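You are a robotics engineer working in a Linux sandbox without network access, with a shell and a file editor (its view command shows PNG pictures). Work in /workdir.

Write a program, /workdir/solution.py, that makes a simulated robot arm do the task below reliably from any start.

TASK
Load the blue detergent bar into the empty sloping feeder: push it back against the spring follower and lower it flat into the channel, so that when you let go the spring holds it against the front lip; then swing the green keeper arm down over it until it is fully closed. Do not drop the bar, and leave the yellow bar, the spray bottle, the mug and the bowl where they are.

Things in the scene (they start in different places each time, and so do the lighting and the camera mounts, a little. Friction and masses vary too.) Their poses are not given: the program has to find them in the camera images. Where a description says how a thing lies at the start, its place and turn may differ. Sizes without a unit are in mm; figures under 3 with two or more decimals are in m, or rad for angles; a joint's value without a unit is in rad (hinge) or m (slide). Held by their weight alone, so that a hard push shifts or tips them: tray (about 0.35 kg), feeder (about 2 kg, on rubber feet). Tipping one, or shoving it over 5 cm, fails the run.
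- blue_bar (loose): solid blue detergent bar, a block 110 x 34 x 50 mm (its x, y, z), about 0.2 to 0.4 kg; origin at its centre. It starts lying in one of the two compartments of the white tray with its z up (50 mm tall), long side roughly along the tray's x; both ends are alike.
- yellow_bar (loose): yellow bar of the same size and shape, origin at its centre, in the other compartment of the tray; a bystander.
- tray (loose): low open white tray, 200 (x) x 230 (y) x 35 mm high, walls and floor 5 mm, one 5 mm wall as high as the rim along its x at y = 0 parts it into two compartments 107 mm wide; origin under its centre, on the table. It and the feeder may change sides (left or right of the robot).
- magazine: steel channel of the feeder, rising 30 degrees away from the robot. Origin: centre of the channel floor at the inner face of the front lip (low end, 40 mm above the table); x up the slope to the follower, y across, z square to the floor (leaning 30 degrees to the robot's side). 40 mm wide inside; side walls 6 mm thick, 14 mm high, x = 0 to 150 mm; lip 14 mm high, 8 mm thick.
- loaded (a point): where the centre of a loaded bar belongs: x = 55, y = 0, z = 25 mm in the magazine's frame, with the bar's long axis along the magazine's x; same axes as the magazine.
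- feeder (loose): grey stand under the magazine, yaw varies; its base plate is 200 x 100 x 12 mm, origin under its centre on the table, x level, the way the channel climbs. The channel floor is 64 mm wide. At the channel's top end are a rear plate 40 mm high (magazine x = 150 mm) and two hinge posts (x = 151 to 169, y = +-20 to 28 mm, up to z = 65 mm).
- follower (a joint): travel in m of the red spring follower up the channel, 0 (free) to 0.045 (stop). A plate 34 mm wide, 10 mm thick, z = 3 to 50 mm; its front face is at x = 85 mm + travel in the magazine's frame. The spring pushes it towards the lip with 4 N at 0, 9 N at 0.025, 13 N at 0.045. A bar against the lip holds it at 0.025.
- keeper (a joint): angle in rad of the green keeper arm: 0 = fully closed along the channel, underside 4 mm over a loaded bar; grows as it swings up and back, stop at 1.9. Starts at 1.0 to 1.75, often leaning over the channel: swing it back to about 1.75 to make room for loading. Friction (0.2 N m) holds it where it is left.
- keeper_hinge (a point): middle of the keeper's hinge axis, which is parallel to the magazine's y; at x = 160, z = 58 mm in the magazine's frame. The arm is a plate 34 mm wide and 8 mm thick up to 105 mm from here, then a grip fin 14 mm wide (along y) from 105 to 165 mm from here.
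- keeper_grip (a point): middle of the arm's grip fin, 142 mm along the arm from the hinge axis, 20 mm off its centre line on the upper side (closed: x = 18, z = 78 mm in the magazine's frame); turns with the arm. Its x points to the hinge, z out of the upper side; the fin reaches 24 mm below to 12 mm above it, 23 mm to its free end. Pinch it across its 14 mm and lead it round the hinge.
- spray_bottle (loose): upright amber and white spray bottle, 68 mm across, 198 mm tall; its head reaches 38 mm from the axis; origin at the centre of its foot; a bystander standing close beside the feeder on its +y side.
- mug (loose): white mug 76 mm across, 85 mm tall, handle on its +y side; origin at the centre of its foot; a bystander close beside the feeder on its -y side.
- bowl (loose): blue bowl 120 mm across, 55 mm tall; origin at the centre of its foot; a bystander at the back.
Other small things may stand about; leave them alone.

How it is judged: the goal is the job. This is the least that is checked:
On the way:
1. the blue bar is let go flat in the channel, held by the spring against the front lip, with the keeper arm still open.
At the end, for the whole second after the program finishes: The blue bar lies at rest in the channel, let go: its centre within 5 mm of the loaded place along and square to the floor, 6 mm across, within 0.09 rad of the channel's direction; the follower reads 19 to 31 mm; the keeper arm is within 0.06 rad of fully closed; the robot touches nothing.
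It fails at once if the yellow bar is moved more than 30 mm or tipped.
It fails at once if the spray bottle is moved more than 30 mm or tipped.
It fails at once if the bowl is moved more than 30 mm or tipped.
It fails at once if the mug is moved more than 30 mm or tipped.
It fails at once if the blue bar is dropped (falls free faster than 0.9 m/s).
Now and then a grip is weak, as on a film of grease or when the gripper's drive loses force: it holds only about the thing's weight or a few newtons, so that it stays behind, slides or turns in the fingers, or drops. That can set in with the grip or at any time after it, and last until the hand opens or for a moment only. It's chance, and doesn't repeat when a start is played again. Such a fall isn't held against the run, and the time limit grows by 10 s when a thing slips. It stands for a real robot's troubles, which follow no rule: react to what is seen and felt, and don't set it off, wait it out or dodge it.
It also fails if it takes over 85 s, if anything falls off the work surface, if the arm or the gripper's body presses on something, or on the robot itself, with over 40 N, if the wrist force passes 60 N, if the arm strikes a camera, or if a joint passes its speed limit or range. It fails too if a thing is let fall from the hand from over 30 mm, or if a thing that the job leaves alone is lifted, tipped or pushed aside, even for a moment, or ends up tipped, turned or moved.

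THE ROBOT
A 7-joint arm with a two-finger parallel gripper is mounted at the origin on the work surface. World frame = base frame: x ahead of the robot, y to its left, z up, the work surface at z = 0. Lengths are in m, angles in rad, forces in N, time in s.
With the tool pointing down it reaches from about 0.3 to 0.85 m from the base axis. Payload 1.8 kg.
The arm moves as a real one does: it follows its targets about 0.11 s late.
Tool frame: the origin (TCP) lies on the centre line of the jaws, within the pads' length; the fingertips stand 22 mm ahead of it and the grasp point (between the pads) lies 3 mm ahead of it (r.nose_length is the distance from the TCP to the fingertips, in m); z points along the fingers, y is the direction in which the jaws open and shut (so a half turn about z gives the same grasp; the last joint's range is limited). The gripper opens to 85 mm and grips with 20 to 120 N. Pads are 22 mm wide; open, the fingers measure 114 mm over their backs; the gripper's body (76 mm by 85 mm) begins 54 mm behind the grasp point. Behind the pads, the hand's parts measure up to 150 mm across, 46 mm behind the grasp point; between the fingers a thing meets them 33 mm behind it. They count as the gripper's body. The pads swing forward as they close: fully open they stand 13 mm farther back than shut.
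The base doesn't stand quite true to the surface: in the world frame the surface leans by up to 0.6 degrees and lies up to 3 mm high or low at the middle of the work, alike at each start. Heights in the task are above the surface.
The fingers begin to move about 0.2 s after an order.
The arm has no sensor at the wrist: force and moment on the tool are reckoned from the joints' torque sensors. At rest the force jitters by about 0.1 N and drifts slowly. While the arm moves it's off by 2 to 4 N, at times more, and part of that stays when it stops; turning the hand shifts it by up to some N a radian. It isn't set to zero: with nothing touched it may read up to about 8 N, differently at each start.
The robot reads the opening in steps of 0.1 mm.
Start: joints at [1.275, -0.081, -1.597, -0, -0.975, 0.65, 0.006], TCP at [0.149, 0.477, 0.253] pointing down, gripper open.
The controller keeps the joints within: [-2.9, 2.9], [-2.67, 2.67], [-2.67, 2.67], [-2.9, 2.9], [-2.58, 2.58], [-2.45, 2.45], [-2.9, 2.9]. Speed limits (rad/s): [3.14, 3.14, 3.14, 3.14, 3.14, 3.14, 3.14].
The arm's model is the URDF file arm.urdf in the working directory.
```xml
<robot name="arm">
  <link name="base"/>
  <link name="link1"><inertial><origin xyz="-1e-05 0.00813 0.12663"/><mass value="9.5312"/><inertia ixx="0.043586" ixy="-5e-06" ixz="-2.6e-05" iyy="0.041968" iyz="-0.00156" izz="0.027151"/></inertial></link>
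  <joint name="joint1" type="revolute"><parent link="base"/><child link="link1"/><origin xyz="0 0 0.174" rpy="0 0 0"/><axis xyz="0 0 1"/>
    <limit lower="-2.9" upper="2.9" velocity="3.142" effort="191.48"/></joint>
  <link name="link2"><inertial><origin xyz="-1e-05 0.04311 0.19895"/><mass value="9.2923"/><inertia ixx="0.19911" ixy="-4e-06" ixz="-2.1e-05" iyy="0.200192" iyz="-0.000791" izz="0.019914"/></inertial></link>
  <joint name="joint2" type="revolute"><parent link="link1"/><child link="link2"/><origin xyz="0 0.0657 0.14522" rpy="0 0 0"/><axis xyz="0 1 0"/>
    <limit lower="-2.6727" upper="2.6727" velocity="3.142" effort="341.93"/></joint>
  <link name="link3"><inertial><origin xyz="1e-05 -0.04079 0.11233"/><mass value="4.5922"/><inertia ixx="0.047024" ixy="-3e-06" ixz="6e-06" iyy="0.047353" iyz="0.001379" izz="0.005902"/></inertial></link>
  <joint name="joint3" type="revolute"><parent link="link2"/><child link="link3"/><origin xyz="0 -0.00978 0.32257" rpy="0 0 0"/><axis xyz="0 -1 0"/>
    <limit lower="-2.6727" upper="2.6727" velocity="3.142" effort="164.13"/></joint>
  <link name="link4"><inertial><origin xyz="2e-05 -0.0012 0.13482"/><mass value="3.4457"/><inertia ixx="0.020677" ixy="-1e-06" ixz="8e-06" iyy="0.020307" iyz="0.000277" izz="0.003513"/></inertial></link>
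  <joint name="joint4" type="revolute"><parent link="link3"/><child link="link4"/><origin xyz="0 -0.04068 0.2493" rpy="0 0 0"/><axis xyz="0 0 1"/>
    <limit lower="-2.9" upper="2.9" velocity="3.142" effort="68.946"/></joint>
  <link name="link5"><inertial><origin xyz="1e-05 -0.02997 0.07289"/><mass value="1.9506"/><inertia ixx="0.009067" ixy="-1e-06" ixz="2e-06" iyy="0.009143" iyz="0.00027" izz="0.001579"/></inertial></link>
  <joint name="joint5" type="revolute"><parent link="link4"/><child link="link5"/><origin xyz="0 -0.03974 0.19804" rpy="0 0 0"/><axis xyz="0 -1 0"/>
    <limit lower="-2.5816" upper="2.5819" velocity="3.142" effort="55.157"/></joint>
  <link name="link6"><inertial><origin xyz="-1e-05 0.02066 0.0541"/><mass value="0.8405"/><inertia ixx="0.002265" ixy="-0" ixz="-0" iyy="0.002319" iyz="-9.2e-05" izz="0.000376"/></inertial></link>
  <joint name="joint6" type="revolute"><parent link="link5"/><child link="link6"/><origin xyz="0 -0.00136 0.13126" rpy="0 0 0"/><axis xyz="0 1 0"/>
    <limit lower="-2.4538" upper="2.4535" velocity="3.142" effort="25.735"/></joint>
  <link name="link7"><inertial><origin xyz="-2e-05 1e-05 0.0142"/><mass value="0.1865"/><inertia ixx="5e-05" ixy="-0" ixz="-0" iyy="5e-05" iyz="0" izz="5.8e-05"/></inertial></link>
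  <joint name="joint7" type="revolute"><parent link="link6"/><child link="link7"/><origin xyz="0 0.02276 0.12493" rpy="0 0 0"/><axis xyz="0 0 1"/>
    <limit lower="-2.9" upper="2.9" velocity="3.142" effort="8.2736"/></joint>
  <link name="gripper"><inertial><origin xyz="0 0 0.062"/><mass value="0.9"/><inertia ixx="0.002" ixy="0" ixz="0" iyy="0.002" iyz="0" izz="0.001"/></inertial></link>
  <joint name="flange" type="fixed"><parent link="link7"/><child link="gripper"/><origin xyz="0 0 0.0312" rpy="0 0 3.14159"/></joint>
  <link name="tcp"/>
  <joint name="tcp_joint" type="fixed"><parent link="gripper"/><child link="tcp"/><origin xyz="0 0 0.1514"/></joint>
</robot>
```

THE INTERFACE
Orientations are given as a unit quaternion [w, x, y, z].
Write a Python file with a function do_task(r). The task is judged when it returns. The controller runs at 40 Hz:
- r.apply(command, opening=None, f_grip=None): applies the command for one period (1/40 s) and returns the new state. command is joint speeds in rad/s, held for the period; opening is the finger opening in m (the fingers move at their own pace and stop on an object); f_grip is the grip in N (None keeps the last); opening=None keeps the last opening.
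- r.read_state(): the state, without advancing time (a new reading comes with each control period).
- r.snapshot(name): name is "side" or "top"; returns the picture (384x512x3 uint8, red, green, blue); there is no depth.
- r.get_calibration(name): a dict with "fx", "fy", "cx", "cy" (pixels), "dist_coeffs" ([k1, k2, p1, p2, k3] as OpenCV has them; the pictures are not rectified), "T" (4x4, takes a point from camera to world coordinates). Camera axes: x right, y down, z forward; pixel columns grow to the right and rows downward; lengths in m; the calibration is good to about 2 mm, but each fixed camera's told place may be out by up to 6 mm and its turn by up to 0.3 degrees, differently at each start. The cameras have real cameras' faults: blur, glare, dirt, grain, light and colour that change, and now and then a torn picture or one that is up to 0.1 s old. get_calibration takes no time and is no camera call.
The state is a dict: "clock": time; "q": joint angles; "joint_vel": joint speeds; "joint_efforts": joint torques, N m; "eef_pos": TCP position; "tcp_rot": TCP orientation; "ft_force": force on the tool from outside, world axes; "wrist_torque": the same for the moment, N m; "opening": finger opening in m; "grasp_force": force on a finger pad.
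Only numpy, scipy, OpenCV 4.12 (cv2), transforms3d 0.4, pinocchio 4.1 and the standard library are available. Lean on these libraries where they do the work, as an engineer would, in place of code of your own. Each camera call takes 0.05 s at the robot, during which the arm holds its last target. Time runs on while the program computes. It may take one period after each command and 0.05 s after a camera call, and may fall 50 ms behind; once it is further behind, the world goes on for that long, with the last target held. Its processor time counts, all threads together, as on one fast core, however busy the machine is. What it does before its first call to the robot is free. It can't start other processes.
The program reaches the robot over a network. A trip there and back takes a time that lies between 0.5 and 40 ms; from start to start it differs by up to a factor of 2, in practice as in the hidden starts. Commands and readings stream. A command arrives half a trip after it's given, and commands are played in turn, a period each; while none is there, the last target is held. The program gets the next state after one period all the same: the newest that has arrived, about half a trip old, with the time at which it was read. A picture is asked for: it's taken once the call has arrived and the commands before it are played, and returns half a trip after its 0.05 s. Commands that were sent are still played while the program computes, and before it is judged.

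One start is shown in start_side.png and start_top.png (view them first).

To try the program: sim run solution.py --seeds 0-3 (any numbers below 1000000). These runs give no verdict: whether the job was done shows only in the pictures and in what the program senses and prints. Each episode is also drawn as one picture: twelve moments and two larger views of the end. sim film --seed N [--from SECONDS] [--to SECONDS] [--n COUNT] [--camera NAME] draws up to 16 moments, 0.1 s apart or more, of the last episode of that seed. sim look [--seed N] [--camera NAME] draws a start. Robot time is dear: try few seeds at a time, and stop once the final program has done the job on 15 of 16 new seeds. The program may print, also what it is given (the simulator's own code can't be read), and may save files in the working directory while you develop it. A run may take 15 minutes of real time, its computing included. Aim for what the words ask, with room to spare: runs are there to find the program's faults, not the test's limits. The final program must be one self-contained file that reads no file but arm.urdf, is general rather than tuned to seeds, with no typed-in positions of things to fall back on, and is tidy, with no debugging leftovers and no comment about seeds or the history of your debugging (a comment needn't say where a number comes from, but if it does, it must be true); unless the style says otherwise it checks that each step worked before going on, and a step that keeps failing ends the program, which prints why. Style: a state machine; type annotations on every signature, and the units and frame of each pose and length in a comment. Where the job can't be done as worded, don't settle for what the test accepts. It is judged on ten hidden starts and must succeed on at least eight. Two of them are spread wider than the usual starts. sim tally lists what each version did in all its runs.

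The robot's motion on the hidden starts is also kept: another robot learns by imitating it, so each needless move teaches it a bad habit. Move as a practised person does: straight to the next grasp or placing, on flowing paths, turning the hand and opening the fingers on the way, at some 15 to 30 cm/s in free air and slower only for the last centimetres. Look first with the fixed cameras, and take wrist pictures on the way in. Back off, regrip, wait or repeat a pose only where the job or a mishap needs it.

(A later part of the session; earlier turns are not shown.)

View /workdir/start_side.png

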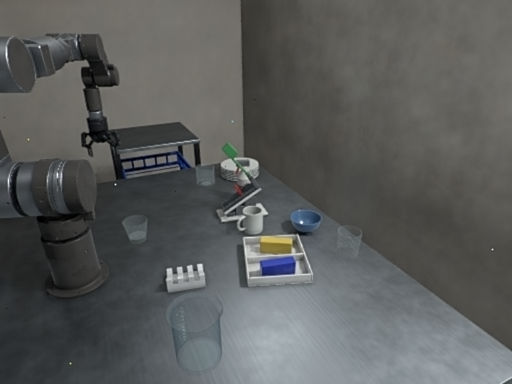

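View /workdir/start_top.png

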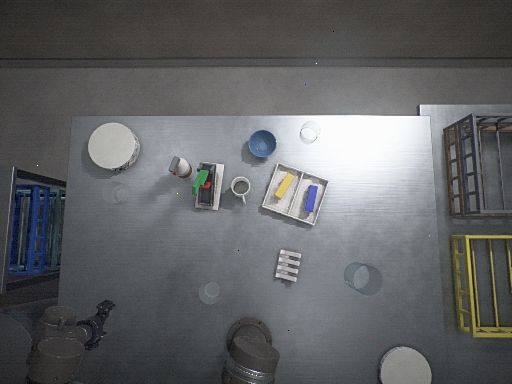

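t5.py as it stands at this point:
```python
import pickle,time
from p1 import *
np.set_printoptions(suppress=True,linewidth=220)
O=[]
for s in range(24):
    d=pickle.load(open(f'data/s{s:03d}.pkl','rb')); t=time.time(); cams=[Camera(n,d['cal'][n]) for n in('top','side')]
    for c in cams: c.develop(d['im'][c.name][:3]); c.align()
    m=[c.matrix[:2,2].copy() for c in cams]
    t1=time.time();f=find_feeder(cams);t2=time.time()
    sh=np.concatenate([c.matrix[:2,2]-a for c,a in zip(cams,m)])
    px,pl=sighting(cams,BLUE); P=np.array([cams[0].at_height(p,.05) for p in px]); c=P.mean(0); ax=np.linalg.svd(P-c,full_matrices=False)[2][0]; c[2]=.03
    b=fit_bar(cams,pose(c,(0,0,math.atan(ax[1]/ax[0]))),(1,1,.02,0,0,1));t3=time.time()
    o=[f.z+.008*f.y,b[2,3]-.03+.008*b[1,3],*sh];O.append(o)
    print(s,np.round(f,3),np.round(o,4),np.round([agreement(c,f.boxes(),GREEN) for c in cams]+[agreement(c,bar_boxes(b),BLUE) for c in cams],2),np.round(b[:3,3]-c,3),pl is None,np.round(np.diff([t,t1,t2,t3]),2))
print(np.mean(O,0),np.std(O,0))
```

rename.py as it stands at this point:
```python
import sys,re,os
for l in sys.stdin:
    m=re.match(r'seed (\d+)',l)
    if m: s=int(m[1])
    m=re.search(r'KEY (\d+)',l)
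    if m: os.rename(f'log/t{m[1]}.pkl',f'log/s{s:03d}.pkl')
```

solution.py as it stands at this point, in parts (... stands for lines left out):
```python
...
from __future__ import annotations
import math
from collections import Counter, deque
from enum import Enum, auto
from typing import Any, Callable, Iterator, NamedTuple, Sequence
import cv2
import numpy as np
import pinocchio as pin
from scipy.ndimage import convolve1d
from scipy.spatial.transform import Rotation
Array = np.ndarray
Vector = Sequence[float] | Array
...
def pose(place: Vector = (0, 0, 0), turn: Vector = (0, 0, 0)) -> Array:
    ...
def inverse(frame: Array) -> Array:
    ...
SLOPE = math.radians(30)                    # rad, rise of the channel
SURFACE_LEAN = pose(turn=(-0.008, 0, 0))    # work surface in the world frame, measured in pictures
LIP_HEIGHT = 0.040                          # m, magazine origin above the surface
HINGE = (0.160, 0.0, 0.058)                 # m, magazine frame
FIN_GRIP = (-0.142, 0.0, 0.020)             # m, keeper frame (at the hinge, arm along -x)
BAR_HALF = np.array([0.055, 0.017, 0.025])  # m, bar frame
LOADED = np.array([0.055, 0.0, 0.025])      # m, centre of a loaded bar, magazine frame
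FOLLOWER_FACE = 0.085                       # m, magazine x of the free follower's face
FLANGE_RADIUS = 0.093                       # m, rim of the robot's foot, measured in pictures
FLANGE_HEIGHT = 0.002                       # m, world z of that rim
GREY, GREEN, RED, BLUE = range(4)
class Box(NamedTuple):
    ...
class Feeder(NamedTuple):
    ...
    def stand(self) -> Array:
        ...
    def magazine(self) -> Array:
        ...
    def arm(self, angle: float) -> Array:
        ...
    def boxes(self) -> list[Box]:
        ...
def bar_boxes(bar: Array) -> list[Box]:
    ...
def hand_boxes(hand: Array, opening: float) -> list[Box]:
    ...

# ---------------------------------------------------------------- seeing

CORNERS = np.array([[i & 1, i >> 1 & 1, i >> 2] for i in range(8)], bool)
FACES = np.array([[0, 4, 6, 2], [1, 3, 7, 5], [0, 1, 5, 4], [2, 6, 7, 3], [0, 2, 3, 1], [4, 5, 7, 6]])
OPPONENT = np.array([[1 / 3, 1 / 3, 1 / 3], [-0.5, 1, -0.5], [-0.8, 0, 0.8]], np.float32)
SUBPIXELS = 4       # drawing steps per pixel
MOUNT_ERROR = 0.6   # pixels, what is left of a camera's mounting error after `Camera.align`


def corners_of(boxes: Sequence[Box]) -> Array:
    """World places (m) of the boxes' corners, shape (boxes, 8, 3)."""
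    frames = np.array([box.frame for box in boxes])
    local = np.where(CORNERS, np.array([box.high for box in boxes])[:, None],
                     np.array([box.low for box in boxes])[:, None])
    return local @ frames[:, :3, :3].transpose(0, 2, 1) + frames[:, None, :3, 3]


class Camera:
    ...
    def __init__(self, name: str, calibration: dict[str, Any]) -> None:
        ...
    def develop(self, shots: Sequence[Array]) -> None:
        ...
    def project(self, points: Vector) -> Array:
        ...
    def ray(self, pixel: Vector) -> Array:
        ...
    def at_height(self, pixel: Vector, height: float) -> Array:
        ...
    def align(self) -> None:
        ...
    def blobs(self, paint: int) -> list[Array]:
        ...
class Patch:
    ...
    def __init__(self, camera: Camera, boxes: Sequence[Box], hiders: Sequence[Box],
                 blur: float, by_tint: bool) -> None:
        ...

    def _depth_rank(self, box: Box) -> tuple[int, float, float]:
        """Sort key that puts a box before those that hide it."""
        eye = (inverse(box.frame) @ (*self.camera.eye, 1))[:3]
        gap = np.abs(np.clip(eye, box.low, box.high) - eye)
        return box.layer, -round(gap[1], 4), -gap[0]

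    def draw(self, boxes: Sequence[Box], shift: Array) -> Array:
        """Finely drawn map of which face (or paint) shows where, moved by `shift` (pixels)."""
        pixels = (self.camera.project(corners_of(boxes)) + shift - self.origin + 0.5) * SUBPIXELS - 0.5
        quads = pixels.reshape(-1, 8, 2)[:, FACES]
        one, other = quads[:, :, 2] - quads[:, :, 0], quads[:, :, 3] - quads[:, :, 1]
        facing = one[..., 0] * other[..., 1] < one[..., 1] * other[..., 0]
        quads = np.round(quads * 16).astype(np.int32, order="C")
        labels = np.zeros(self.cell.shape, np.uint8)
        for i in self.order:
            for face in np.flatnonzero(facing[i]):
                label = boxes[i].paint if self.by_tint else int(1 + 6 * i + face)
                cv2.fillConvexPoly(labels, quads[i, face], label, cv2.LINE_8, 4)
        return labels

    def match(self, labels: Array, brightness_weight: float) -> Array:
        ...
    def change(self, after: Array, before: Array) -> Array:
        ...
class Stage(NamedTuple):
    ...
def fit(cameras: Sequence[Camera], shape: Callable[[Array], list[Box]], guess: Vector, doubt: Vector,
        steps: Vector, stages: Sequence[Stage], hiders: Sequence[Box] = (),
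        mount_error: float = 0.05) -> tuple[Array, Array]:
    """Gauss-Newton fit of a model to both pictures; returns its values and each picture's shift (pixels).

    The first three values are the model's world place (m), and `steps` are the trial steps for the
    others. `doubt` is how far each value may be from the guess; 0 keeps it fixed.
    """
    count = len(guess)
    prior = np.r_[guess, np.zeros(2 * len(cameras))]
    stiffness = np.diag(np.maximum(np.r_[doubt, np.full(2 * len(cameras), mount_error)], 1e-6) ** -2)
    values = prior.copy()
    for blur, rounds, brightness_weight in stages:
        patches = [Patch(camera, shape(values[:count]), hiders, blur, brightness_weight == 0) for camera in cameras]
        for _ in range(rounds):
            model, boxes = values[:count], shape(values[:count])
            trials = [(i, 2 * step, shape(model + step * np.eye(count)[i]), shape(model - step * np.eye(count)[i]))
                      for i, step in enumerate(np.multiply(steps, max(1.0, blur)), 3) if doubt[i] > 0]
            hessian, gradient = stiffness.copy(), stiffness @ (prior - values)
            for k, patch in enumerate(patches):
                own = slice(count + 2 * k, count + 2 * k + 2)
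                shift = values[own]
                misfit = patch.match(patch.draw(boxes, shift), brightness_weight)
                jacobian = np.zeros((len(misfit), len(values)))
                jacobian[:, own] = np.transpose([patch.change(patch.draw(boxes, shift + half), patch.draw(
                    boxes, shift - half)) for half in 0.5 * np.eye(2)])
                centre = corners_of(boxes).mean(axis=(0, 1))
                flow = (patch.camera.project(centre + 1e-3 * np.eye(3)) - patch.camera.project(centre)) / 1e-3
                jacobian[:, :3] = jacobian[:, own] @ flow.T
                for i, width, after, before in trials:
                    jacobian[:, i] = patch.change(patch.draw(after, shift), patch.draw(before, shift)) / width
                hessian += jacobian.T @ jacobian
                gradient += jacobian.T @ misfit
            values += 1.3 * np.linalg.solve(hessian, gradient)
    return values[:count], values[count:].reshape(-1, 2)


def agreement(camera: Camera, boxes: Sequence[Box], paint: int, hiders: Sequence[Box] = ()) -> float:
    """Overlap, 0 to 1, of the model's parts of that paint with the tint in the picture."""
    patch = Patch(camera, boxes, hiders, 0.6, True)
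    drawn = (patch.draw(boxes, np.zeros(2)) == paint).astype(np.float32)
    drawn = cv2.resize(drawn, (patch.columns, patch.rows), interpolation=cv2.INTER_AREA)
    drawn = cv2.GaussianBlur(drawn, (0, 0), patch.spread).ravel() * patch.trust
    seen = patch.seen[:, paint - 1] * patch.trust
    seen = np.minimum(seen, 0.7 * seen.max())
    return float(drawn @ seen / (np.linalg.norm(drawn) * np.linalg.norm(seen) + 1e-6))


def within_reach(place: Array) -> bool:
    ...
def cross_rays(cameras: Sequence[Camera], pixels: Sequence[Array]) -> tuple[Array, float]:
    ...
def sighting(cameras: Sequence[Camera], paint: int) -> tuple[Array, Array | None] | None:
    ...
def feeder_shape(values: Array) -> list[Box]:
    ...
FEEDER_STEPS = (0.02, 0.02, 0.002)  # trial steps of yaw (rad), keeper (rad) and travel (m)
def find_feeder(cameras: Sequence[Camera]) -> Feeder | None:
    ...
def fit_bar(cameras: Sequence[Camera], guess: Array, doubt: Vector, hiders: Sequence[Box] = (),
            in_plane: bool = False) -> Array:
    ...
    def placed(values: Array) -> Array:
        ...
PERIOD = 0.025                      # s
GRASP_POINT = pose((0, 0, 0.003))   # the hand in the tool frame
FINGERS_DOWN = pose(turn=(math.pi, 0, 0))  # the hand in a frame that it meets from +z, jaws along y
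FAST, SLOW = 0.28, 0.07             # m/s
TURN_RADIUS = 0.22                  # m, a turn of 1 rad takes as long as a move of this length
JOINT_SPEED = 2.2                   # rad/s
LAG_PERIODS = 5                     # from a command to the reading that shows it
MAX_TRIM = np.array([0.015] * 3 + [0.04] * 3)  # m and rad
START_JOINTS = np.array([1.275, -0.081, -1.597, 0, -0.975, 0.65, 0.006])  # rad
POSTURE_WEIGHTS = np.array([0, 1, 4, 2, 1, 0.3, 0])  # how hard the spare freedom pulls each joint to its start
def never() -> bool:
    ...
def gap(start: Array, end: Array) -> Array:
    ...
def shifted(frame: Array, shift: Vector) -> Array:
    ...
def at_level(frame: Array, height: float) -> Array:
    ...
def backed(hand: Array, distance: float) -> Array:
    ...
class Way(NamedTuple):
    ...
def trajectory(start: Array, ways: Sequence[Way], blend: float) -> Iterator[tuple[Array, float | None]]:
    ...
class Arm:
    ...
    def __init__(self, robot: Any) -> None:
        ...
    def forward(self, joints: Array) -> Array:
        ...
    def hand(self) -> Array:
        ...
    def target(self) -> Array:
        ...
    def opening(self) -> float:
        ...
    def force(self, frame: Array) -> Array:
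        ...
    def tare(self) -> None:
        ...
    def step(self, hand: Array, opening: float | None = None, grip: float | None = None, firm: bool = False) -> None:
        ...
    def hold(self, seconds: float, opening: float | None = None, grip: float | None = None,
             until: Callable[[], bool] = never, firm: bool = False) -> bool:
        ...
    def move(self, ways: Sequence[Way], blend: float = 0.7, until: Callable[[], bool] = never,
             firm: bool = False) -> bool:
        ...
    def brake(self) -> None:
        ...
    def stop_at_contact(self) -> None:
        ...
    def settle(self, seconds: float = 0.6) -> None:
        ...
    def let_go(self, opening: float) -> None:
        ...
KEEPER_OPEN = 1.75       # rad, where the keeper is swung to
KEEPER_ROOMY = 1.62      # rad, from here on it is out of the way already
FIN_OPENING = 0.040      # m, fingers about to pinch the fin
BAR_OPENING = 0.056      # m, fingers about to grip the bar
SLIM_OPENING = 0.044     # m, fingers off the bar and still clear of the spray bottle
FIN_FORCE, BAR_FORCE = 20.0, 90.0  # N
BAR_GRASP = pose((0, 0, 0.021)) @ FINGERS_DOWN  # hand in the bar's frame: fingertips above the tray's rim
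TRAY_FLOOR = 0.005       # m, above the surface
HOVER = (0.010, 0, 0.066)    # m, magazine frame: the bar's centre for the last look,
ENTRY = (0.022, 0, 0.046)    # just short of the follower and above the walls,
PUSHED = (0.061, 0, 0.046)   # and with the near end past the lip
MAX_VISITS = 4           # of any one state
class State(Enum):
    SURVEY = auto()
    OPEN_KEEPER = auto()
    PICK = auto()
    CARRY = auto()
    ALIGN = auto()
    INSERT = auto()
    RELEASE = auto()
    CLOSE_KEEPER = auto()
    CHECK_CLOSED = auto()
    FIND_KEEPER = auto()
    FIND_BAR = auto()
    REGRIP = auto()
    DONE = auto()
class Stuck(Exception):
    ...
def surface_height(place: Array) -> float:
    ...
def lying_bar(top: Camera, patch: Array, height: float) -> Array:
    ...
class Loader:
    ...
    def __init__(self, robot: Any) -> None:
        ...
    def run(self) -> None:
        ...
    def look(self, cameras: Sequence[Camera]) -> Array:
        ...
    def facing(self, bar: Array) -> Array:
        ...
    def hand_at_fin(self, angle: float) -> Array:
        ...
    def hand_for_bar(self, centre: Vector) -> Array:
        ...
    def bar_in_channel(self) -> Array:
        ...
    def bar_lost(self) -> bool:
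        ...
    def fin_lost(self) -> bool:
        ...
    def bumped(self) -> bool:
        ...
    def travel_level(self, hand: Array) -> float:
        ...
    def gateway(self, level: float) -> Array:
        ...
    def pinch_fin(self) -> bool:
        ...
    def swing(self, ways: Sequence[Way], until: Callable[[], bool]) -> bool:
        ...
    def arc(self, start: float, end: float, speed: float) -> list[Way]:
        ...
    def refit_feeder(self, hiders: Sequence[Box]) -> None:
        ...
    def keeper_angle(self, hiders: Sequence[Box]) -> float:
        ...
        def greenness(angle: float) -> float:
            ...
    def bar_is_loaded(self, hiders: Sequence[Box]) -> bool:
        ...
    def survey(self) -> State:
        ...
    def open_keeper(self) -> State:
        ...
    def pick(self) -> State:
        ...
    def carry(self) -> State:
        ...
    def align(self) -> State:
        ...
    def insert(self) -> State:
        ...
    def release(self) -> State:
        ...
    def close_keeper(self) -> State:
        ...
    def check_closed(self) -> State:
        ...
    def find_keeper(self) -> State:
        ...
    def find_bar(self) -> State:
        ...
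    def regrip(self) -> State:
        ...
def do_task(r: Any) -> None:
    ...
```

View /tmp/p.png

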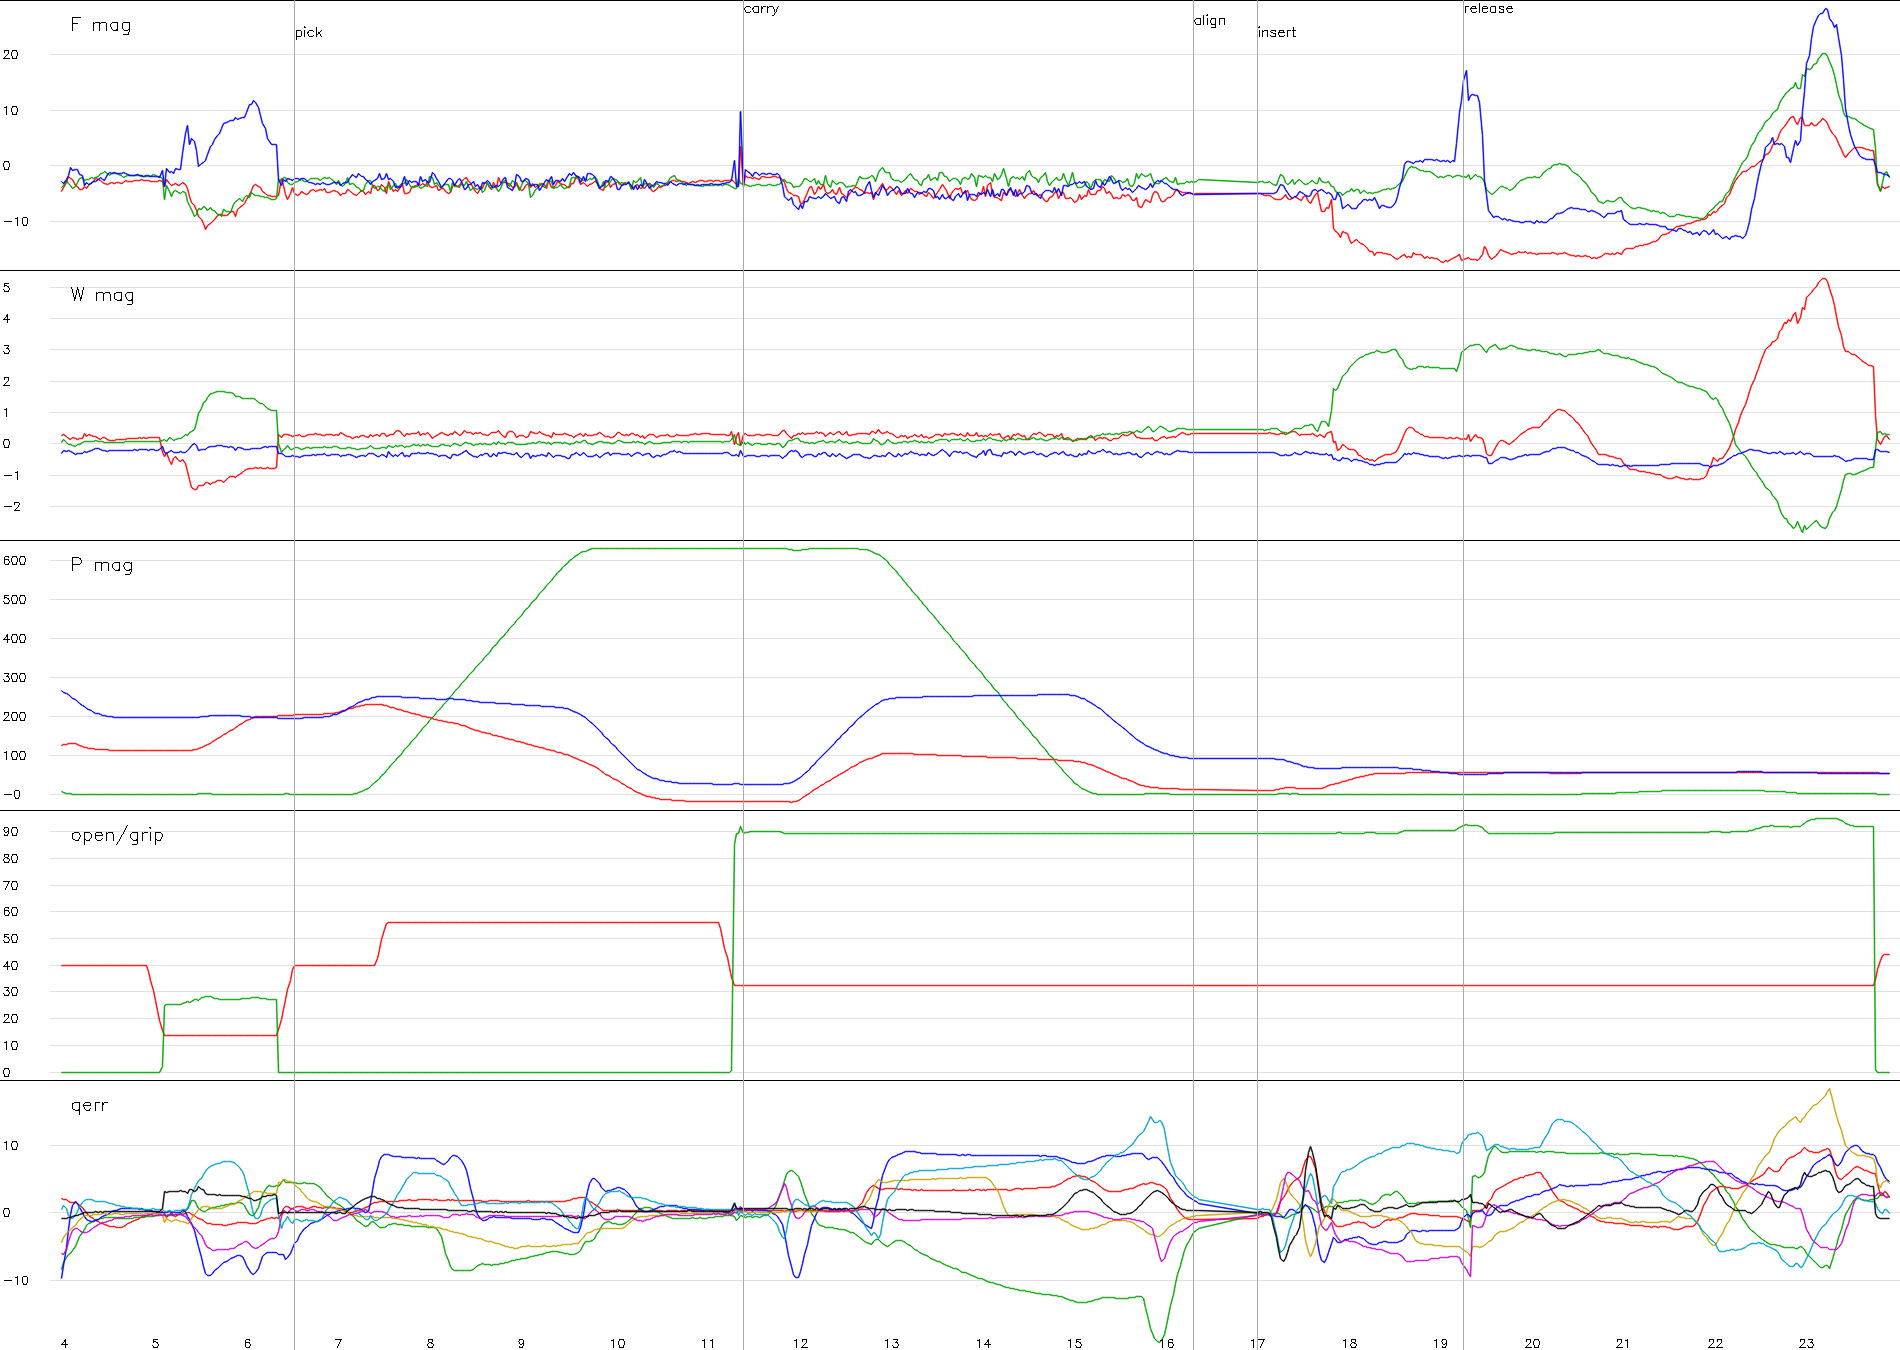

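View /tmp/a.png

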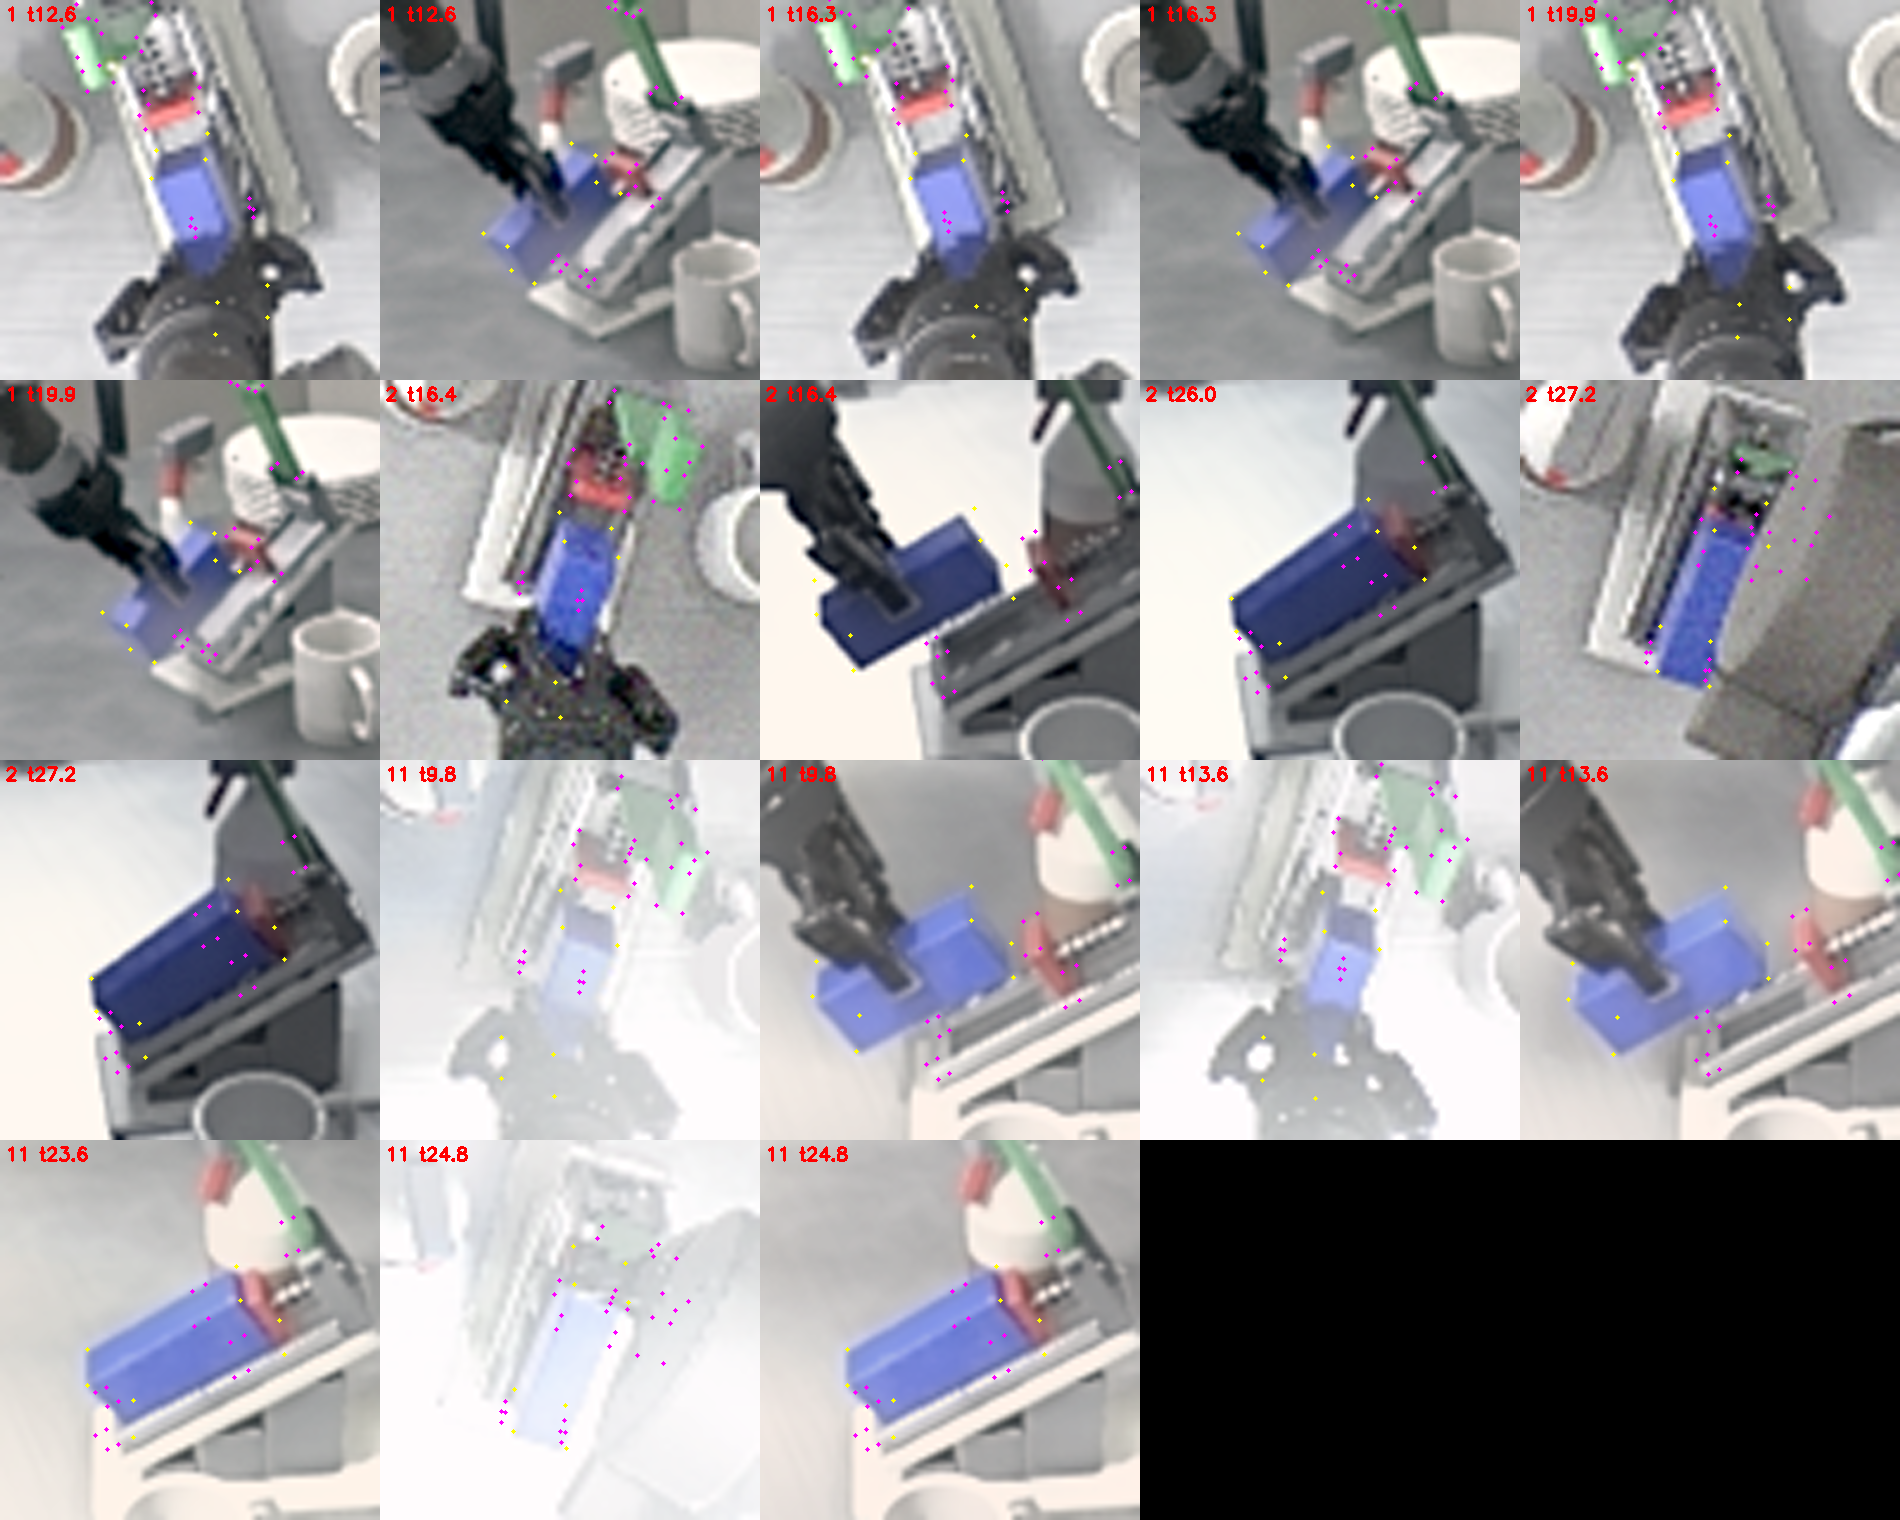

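```bash
cd /workdir; python - <<'E'
s=open('p1.py').read()
s=s.replace('''def corners_of(boxes: Sequence[Box]) -> Array:
    """World places (m) of the boxes' corners, shape (boxes, 8, 3)."""''','''def corners_of(boxes: Sequence[Box], swell: float = 0.0) -> Array:
    """World places (m) of the boxes' corners, shape (boxes, 8, 3); painted boxes grow by `swell` (m)."""''')
s=s.replace('''                     np.array([box.low for box in boxes])[:, None])
''','''                     np.array([box.low for box in boxes], float)[:, None])
    local[[box.paint != GREY for box in boxes]] += np.where(CORNERS, swell, -swell)
''')
s=s.replace('''shift: Array) -> Array:
        """Finely drawn map of which face (or paint) shows where, moved by `shift` (pixels)."""
        pixels = (self.camera.project(corners_of(boxes)) + shift - self.origin + 0.5) * SUBPIXELS - 0.5
''','''flaws: Vector = (0, 0, 0)) -> Array:
        """Fine map of which face (or paint) shows where; `flaws` are a shift (pixels) and a swell (m)."""
        pixels = self.camera.project(corners_of(boxes, flaws[2])) + flaws[:2]
        pixels = (pixels - self.origin + 0.5) * SUBPIXELS - 0.5
''')
s=s.replace("patch.draw(boxes, np.zeros(2))","patch.draw(boxes)")
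a=s.index("    count = len(guess)"); b=s.index("def agreement")
s=s[:a]+'''    count = len(guess)
    prior = np.r_[guess, np.zeros(3 * len(cameras))]
    stiffness = np.diag(np.maximum([*doubt, *(mount_error, mount_error, 0.001) * len(cameras)], 1e-6) ** -2)
    values = prior.copy()
    for blur, rounds, brightness_weight in stages:
        patches = [Patch(camera, shape(values[:count]), hiders, blur, brightness_weight == 0) for camera in cameras]
        for _ in range(rounds):
            model, boxes = values[:count], shape(values[:count])
            centre = corners_of(boxes).mean(axis=(0, 1))
            trials = [(i, 2 * step, shape(model + step * np.eye(count)[i]), shape(model - step * np.eye(count)[i]))
                      for i, step in enumerate(np.multiply(steps, max(1.0, blur)), 3) if doubt[i] > 0]
            hessian, gradient = stiffness.copy(), stiffness @ (prior - values)
            for first, patch in zip(range(count, len(values), 3), patches):
                flaws = values[first:first + 3]
                misfit = patch.match(patch.draw(boxes, flaws), brightness_weight)
                jacobian = np.zeros((len(misfit), len(values)))
                for i, step in enumerate(np.diag(FLAW_STEPS), first):
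                    after, before = patch.draw(boxes, flaws + step), patch.draw(boxes, flaws - step)
                    jacobian[:, i] = patch.change(after, before) / (2 * step.sum())
                flow = (patch.camera.project(centre + 1e-3 * np.eye(3)) - patch.camera.project(centre)) / 1e-3
                jacobian[:, :3] = jacobian[:, first:first + 2] @ flow.T
                for i, width, after, before in trials:
                    jacobian[:, i] = patch.change(patch.draw(after, flaws), patch.draw(before, flaws)) / width
                hessian += jacobian.T @ jacobian
                gradient += jacobian.T @ misfit
            values += 1.3 * np.linalg.solve(hessian, gradient)
            values[count + 2::3] = np.clip(values[count + 2::3], -0.0025, 0.0025)
    return values[:count], values[count:].reshape(-1, 3)[:, :2]


'''+s[b:]
s=s.replace("0 keeps it fixed.\n","0 keeps it fixed. Glare and blur make\n    painted parts look smaller or larger, so a swell is fitted for each picture as well.\n")
s=s.replace("MOUNT_ERROR = ","FLAW_STEPS = (0.5, 0.5, 0.001)  # trial steps of a picture's shift (pixels) and swell (m)\nMOUNT_ERROR = ")
open('p1.py','w').write(s)
E
cat p1.py p2.py p3.py > solution.py
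cat > t8.py <<'E'
import pickle,sys,solution
from solution import *
np.set_printoptions(suppress=True,precision=2,linewidth=200)
for s in map(int,sys.argv[1:]):
    L=pickle.load(open(f'log/s{s:03d}.pkl','rb')); cams=[Camera(n,L['cal'][n]) for n in('top','side')]; G={}
    for k,n,im in L['I']: G.setdefault(k,{}).setdefault(n,[]).append(im)
    for c in cams: c.develop(G[0][c.name][:3]); print(s,c.name,'tint max',cv2.GaussianBlur(c.tints,(0,0),.8)[120:300,120:400].max((0,1)),[len(c.blobs(p)) for p in(GREEN,BLUE)])
    for c in cams: c.develop(G[0][c.name][-3:]); c.align()
    f=find_feeder(cams)
    for i,m in enumerate(L['M']):
        if m[1]=='align':
            e=L['M'][i+1]; k=e[0]
            for c in cams: c.develop(G[k][c.name][:3])
            hand=e[4]; hb=hand_boxes(hand,.033); g=hand@inverse(BAR_GRASP)
            for name,st in dict(tint=(Stage(2,3,0),Stage(1,2,0),Stage(.6,4,0)),l0=(Stage(2,3,0),Stage(1,2,0),Stage(.7,4,.01)),l4=(Stage(2,3,0),Stage(1,2,0),Stage(.7,4,.4)),l1=(Stage(2,3,0),Stage(1,2,0),Stage(.7,4,1))).items():
                pl=lambda v:pose(v[:3]-g[:3,3])@g@pose(turn=v[3:]); o=[]
                for d in(1,0):
                    v,_=fit(cams,lambda v:bar_boxes(pl(v)),(*g[:3,3],0,0,0),(1,1,1,0,d,0),(.06,.03,.03),st,hb); e2=inverse(g)@pl(v); o+=[*e2[:3,3]*1000,e2[0,2]]
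                print('   ',name,np.array(o))
        if m[1]=='insert':
            S=L['S'][m[0]:L['M'][i+1][0]+4]; M=Feeder(*L['M'][i+1][2]).magazine(); R=M[:3,:3]
            F=np.array([x['ft_force'] for x in S])@R; W=np.array([x['wrist_torque'] for x in S])@R; j=F[:,2].argmax()
            for a in(j-3,j-1,j):
              dF=F[a]-F[j-12:j-7].mean(0); dW=W[a]-W[j-12:j-7].mean(0); print('  land',dF,dW,'at bar',dW-np.cross((0,0,-.2),dF))
E
python t8.py 1 2 11; python t5.py | tail -1
```

```text
1 top tint max [88.57 47.49 54.7 ] [1, 3]
1 side tint max [71.28 34.32 50.47] [1, 3]
    tint [-0.26  0.8   7.69  0.06 -0.12  0.36  8.54 -0.  ]
    l0 [ 3.19  0.82  0.66  0.02  3.53  0.91  0.72 -0.  ]
    l4 [ 2.86  1.09 -0.49  0.03  3.51  0.77  0.18 -0.  ]
    l1 [ 2.08  1.06 -2.72  0.05  3.2   0.91 -1.94 -0.  ]
  land [-1.17 -1.72 16.95] [-0.22  0.86 -0.04] at bar [ 0.12  0.63 -0.04]
  land [-1.71 -1.6  24.54] [-0.2   1.4  -0.04] at bar [ 0.12  1.06 -0.04]
  land [-2.01 -2.07 27.37] [-0.26  1.54 -0.07] at bar [ 0.16  1.13 -0.07]
    tint [-1.74 -0.02  8.06  0.15 -1.58 -0.82  9.86 -0.  ]
    l0 [ 0.57  0.06  0.89  0.1   1.1  -0.66  2.77 -0.  ]
    l4 [ 0.16  0.23 -0.46  0.1   1.36 -0.52  1.7  -0.  ]
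    l1 [-0.19  0.61 -2.82  0.1   1.64 -0.19 -0.74 -0.  ]
  land [ 1.3  -0.01 -0.47] [ 0.   -0.07  0.01] at bar [0.01 0.19 0.01]
  land [ 0.86 -0.3  -1.15] [ 0.06 -0.05 -0.06] at bar [ 0.12  0.13 -0.06]
  land [ 1.07 -1.25 17.84] [-0.1  -0.21 -0.02] at bar [ 0.15  0.01 -0.02]
    tint [-0.25  0.12  6.63  0.13  0.01 -0.6   7.92 -0.  ]
    l0 [ 1.26  0.36  0.04  0.11  2.62 -0.83  2.35 -0.  ]
    l4 [ 0.79  0.61 -1.16  0.12  2.54 -0.89  1.72 -0.  ]
    l1 [ 0.49  0.72 -3.29  0.12  2.82 -0.15 -0.61 -0.  ]
2 top tint max [96.29 59.01 46.31] [1, 6]
2 side tint max [55.99 23.14 44.67] [1, 1]
    tint [ 1.08  0.06  2.62  0.05  0.92  0.18  1.84 -0.  ]
    l0 [ 1.36  1.22  0.18  0.01  1.16  1.12  0.19 -0.  ]
    l4 [ 0.98  1.24  0.08 -0.    0.99  1.24  0.03 -0.  ]
    l1 [ 0.89  1.18  0.3  -0.01  1.12  1.05  0.43 -0.  ]
  land [1.2  0.19 8.65] [-0.01  0.18  0.06] at bar [-0.05  0.42  0.06]
  land [ 0.29  0.08 14.43] [-0.02  0.56  0.06] at bar [-0.03  0.62  0.06]
  land [ 0.43  0.02 16.23] [-0.04  0.63  0.06] at bar [-0.04  0.72  0.06]
11 top tint max [15.86 10.37 34.1 ] [0, 3]
11 side tint max [91.62 48.56 54.1 ] [1, 4]
    tint [ 1.58  0.22 -1.05  0.03  1.59  0.26 -1.42  0.  ]
    l0 [ 2.56  2.97 -2.41  0.03  2.4   3.16 -2.99  0.  ]
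    l4 [ 2.45  3.08 -2.67  0.03  2.38  3.16 -3.04  0.  ]
    l1 [ 2.11  3.2  -3.14  0.03  2.    3.22 -3.28  0.  ]
  land [ 1.27 -0.25  4.86] [ 0.03 -0.07 -0.08] at bar [ 0.08  0.18 -0.08]
  land [ 0.4   0.16 13.1 ] [-0.06  0.49 -0.13] at bar [-0.09  0.57 -0.13]
  land [ 1.17  0.31 20.23] [-0.09  0.55 -0.15] at bar [-0.15  0.79 -0.15]
    tint [ 1.42 -2.04 -0.74  0.05  1.25 -1.93 -1.33  0.  ]
    l0 [ 2.19  0.97 -0.64  0.05  2.47  0.97 -1.2   0.  ]
    l4 [ 2.34  0.74 -0.62  0.05  2.44  0.96 -1.36  0.  ]
    l1 [ 2.36  0.68 -1.36  0.04  2.49  0.96 -1.77  0.  ]
  land [-1.37 -0.28 13.8 ] [ 0.01  0.43 -0.05] at bar [ 0.06  0.15 -0.05]
  land [-2.89 -0.37 19.76] [-0.02  0.64 -0.08] at bar [ 0.06  0.06 -0.08]
  land [-3.41 -0.33 22.07] [-0.04  0.72 -0.08] at bar [ 0.03  0.04 -0.08]
[ 0.0008046   0.00403845  0.18662736 -0.07406754 -0.14794178 -0.2736408 ] [0.00084526 0.00509196 0.19989503 0.36023705 0.34058817 0.32457435]
```

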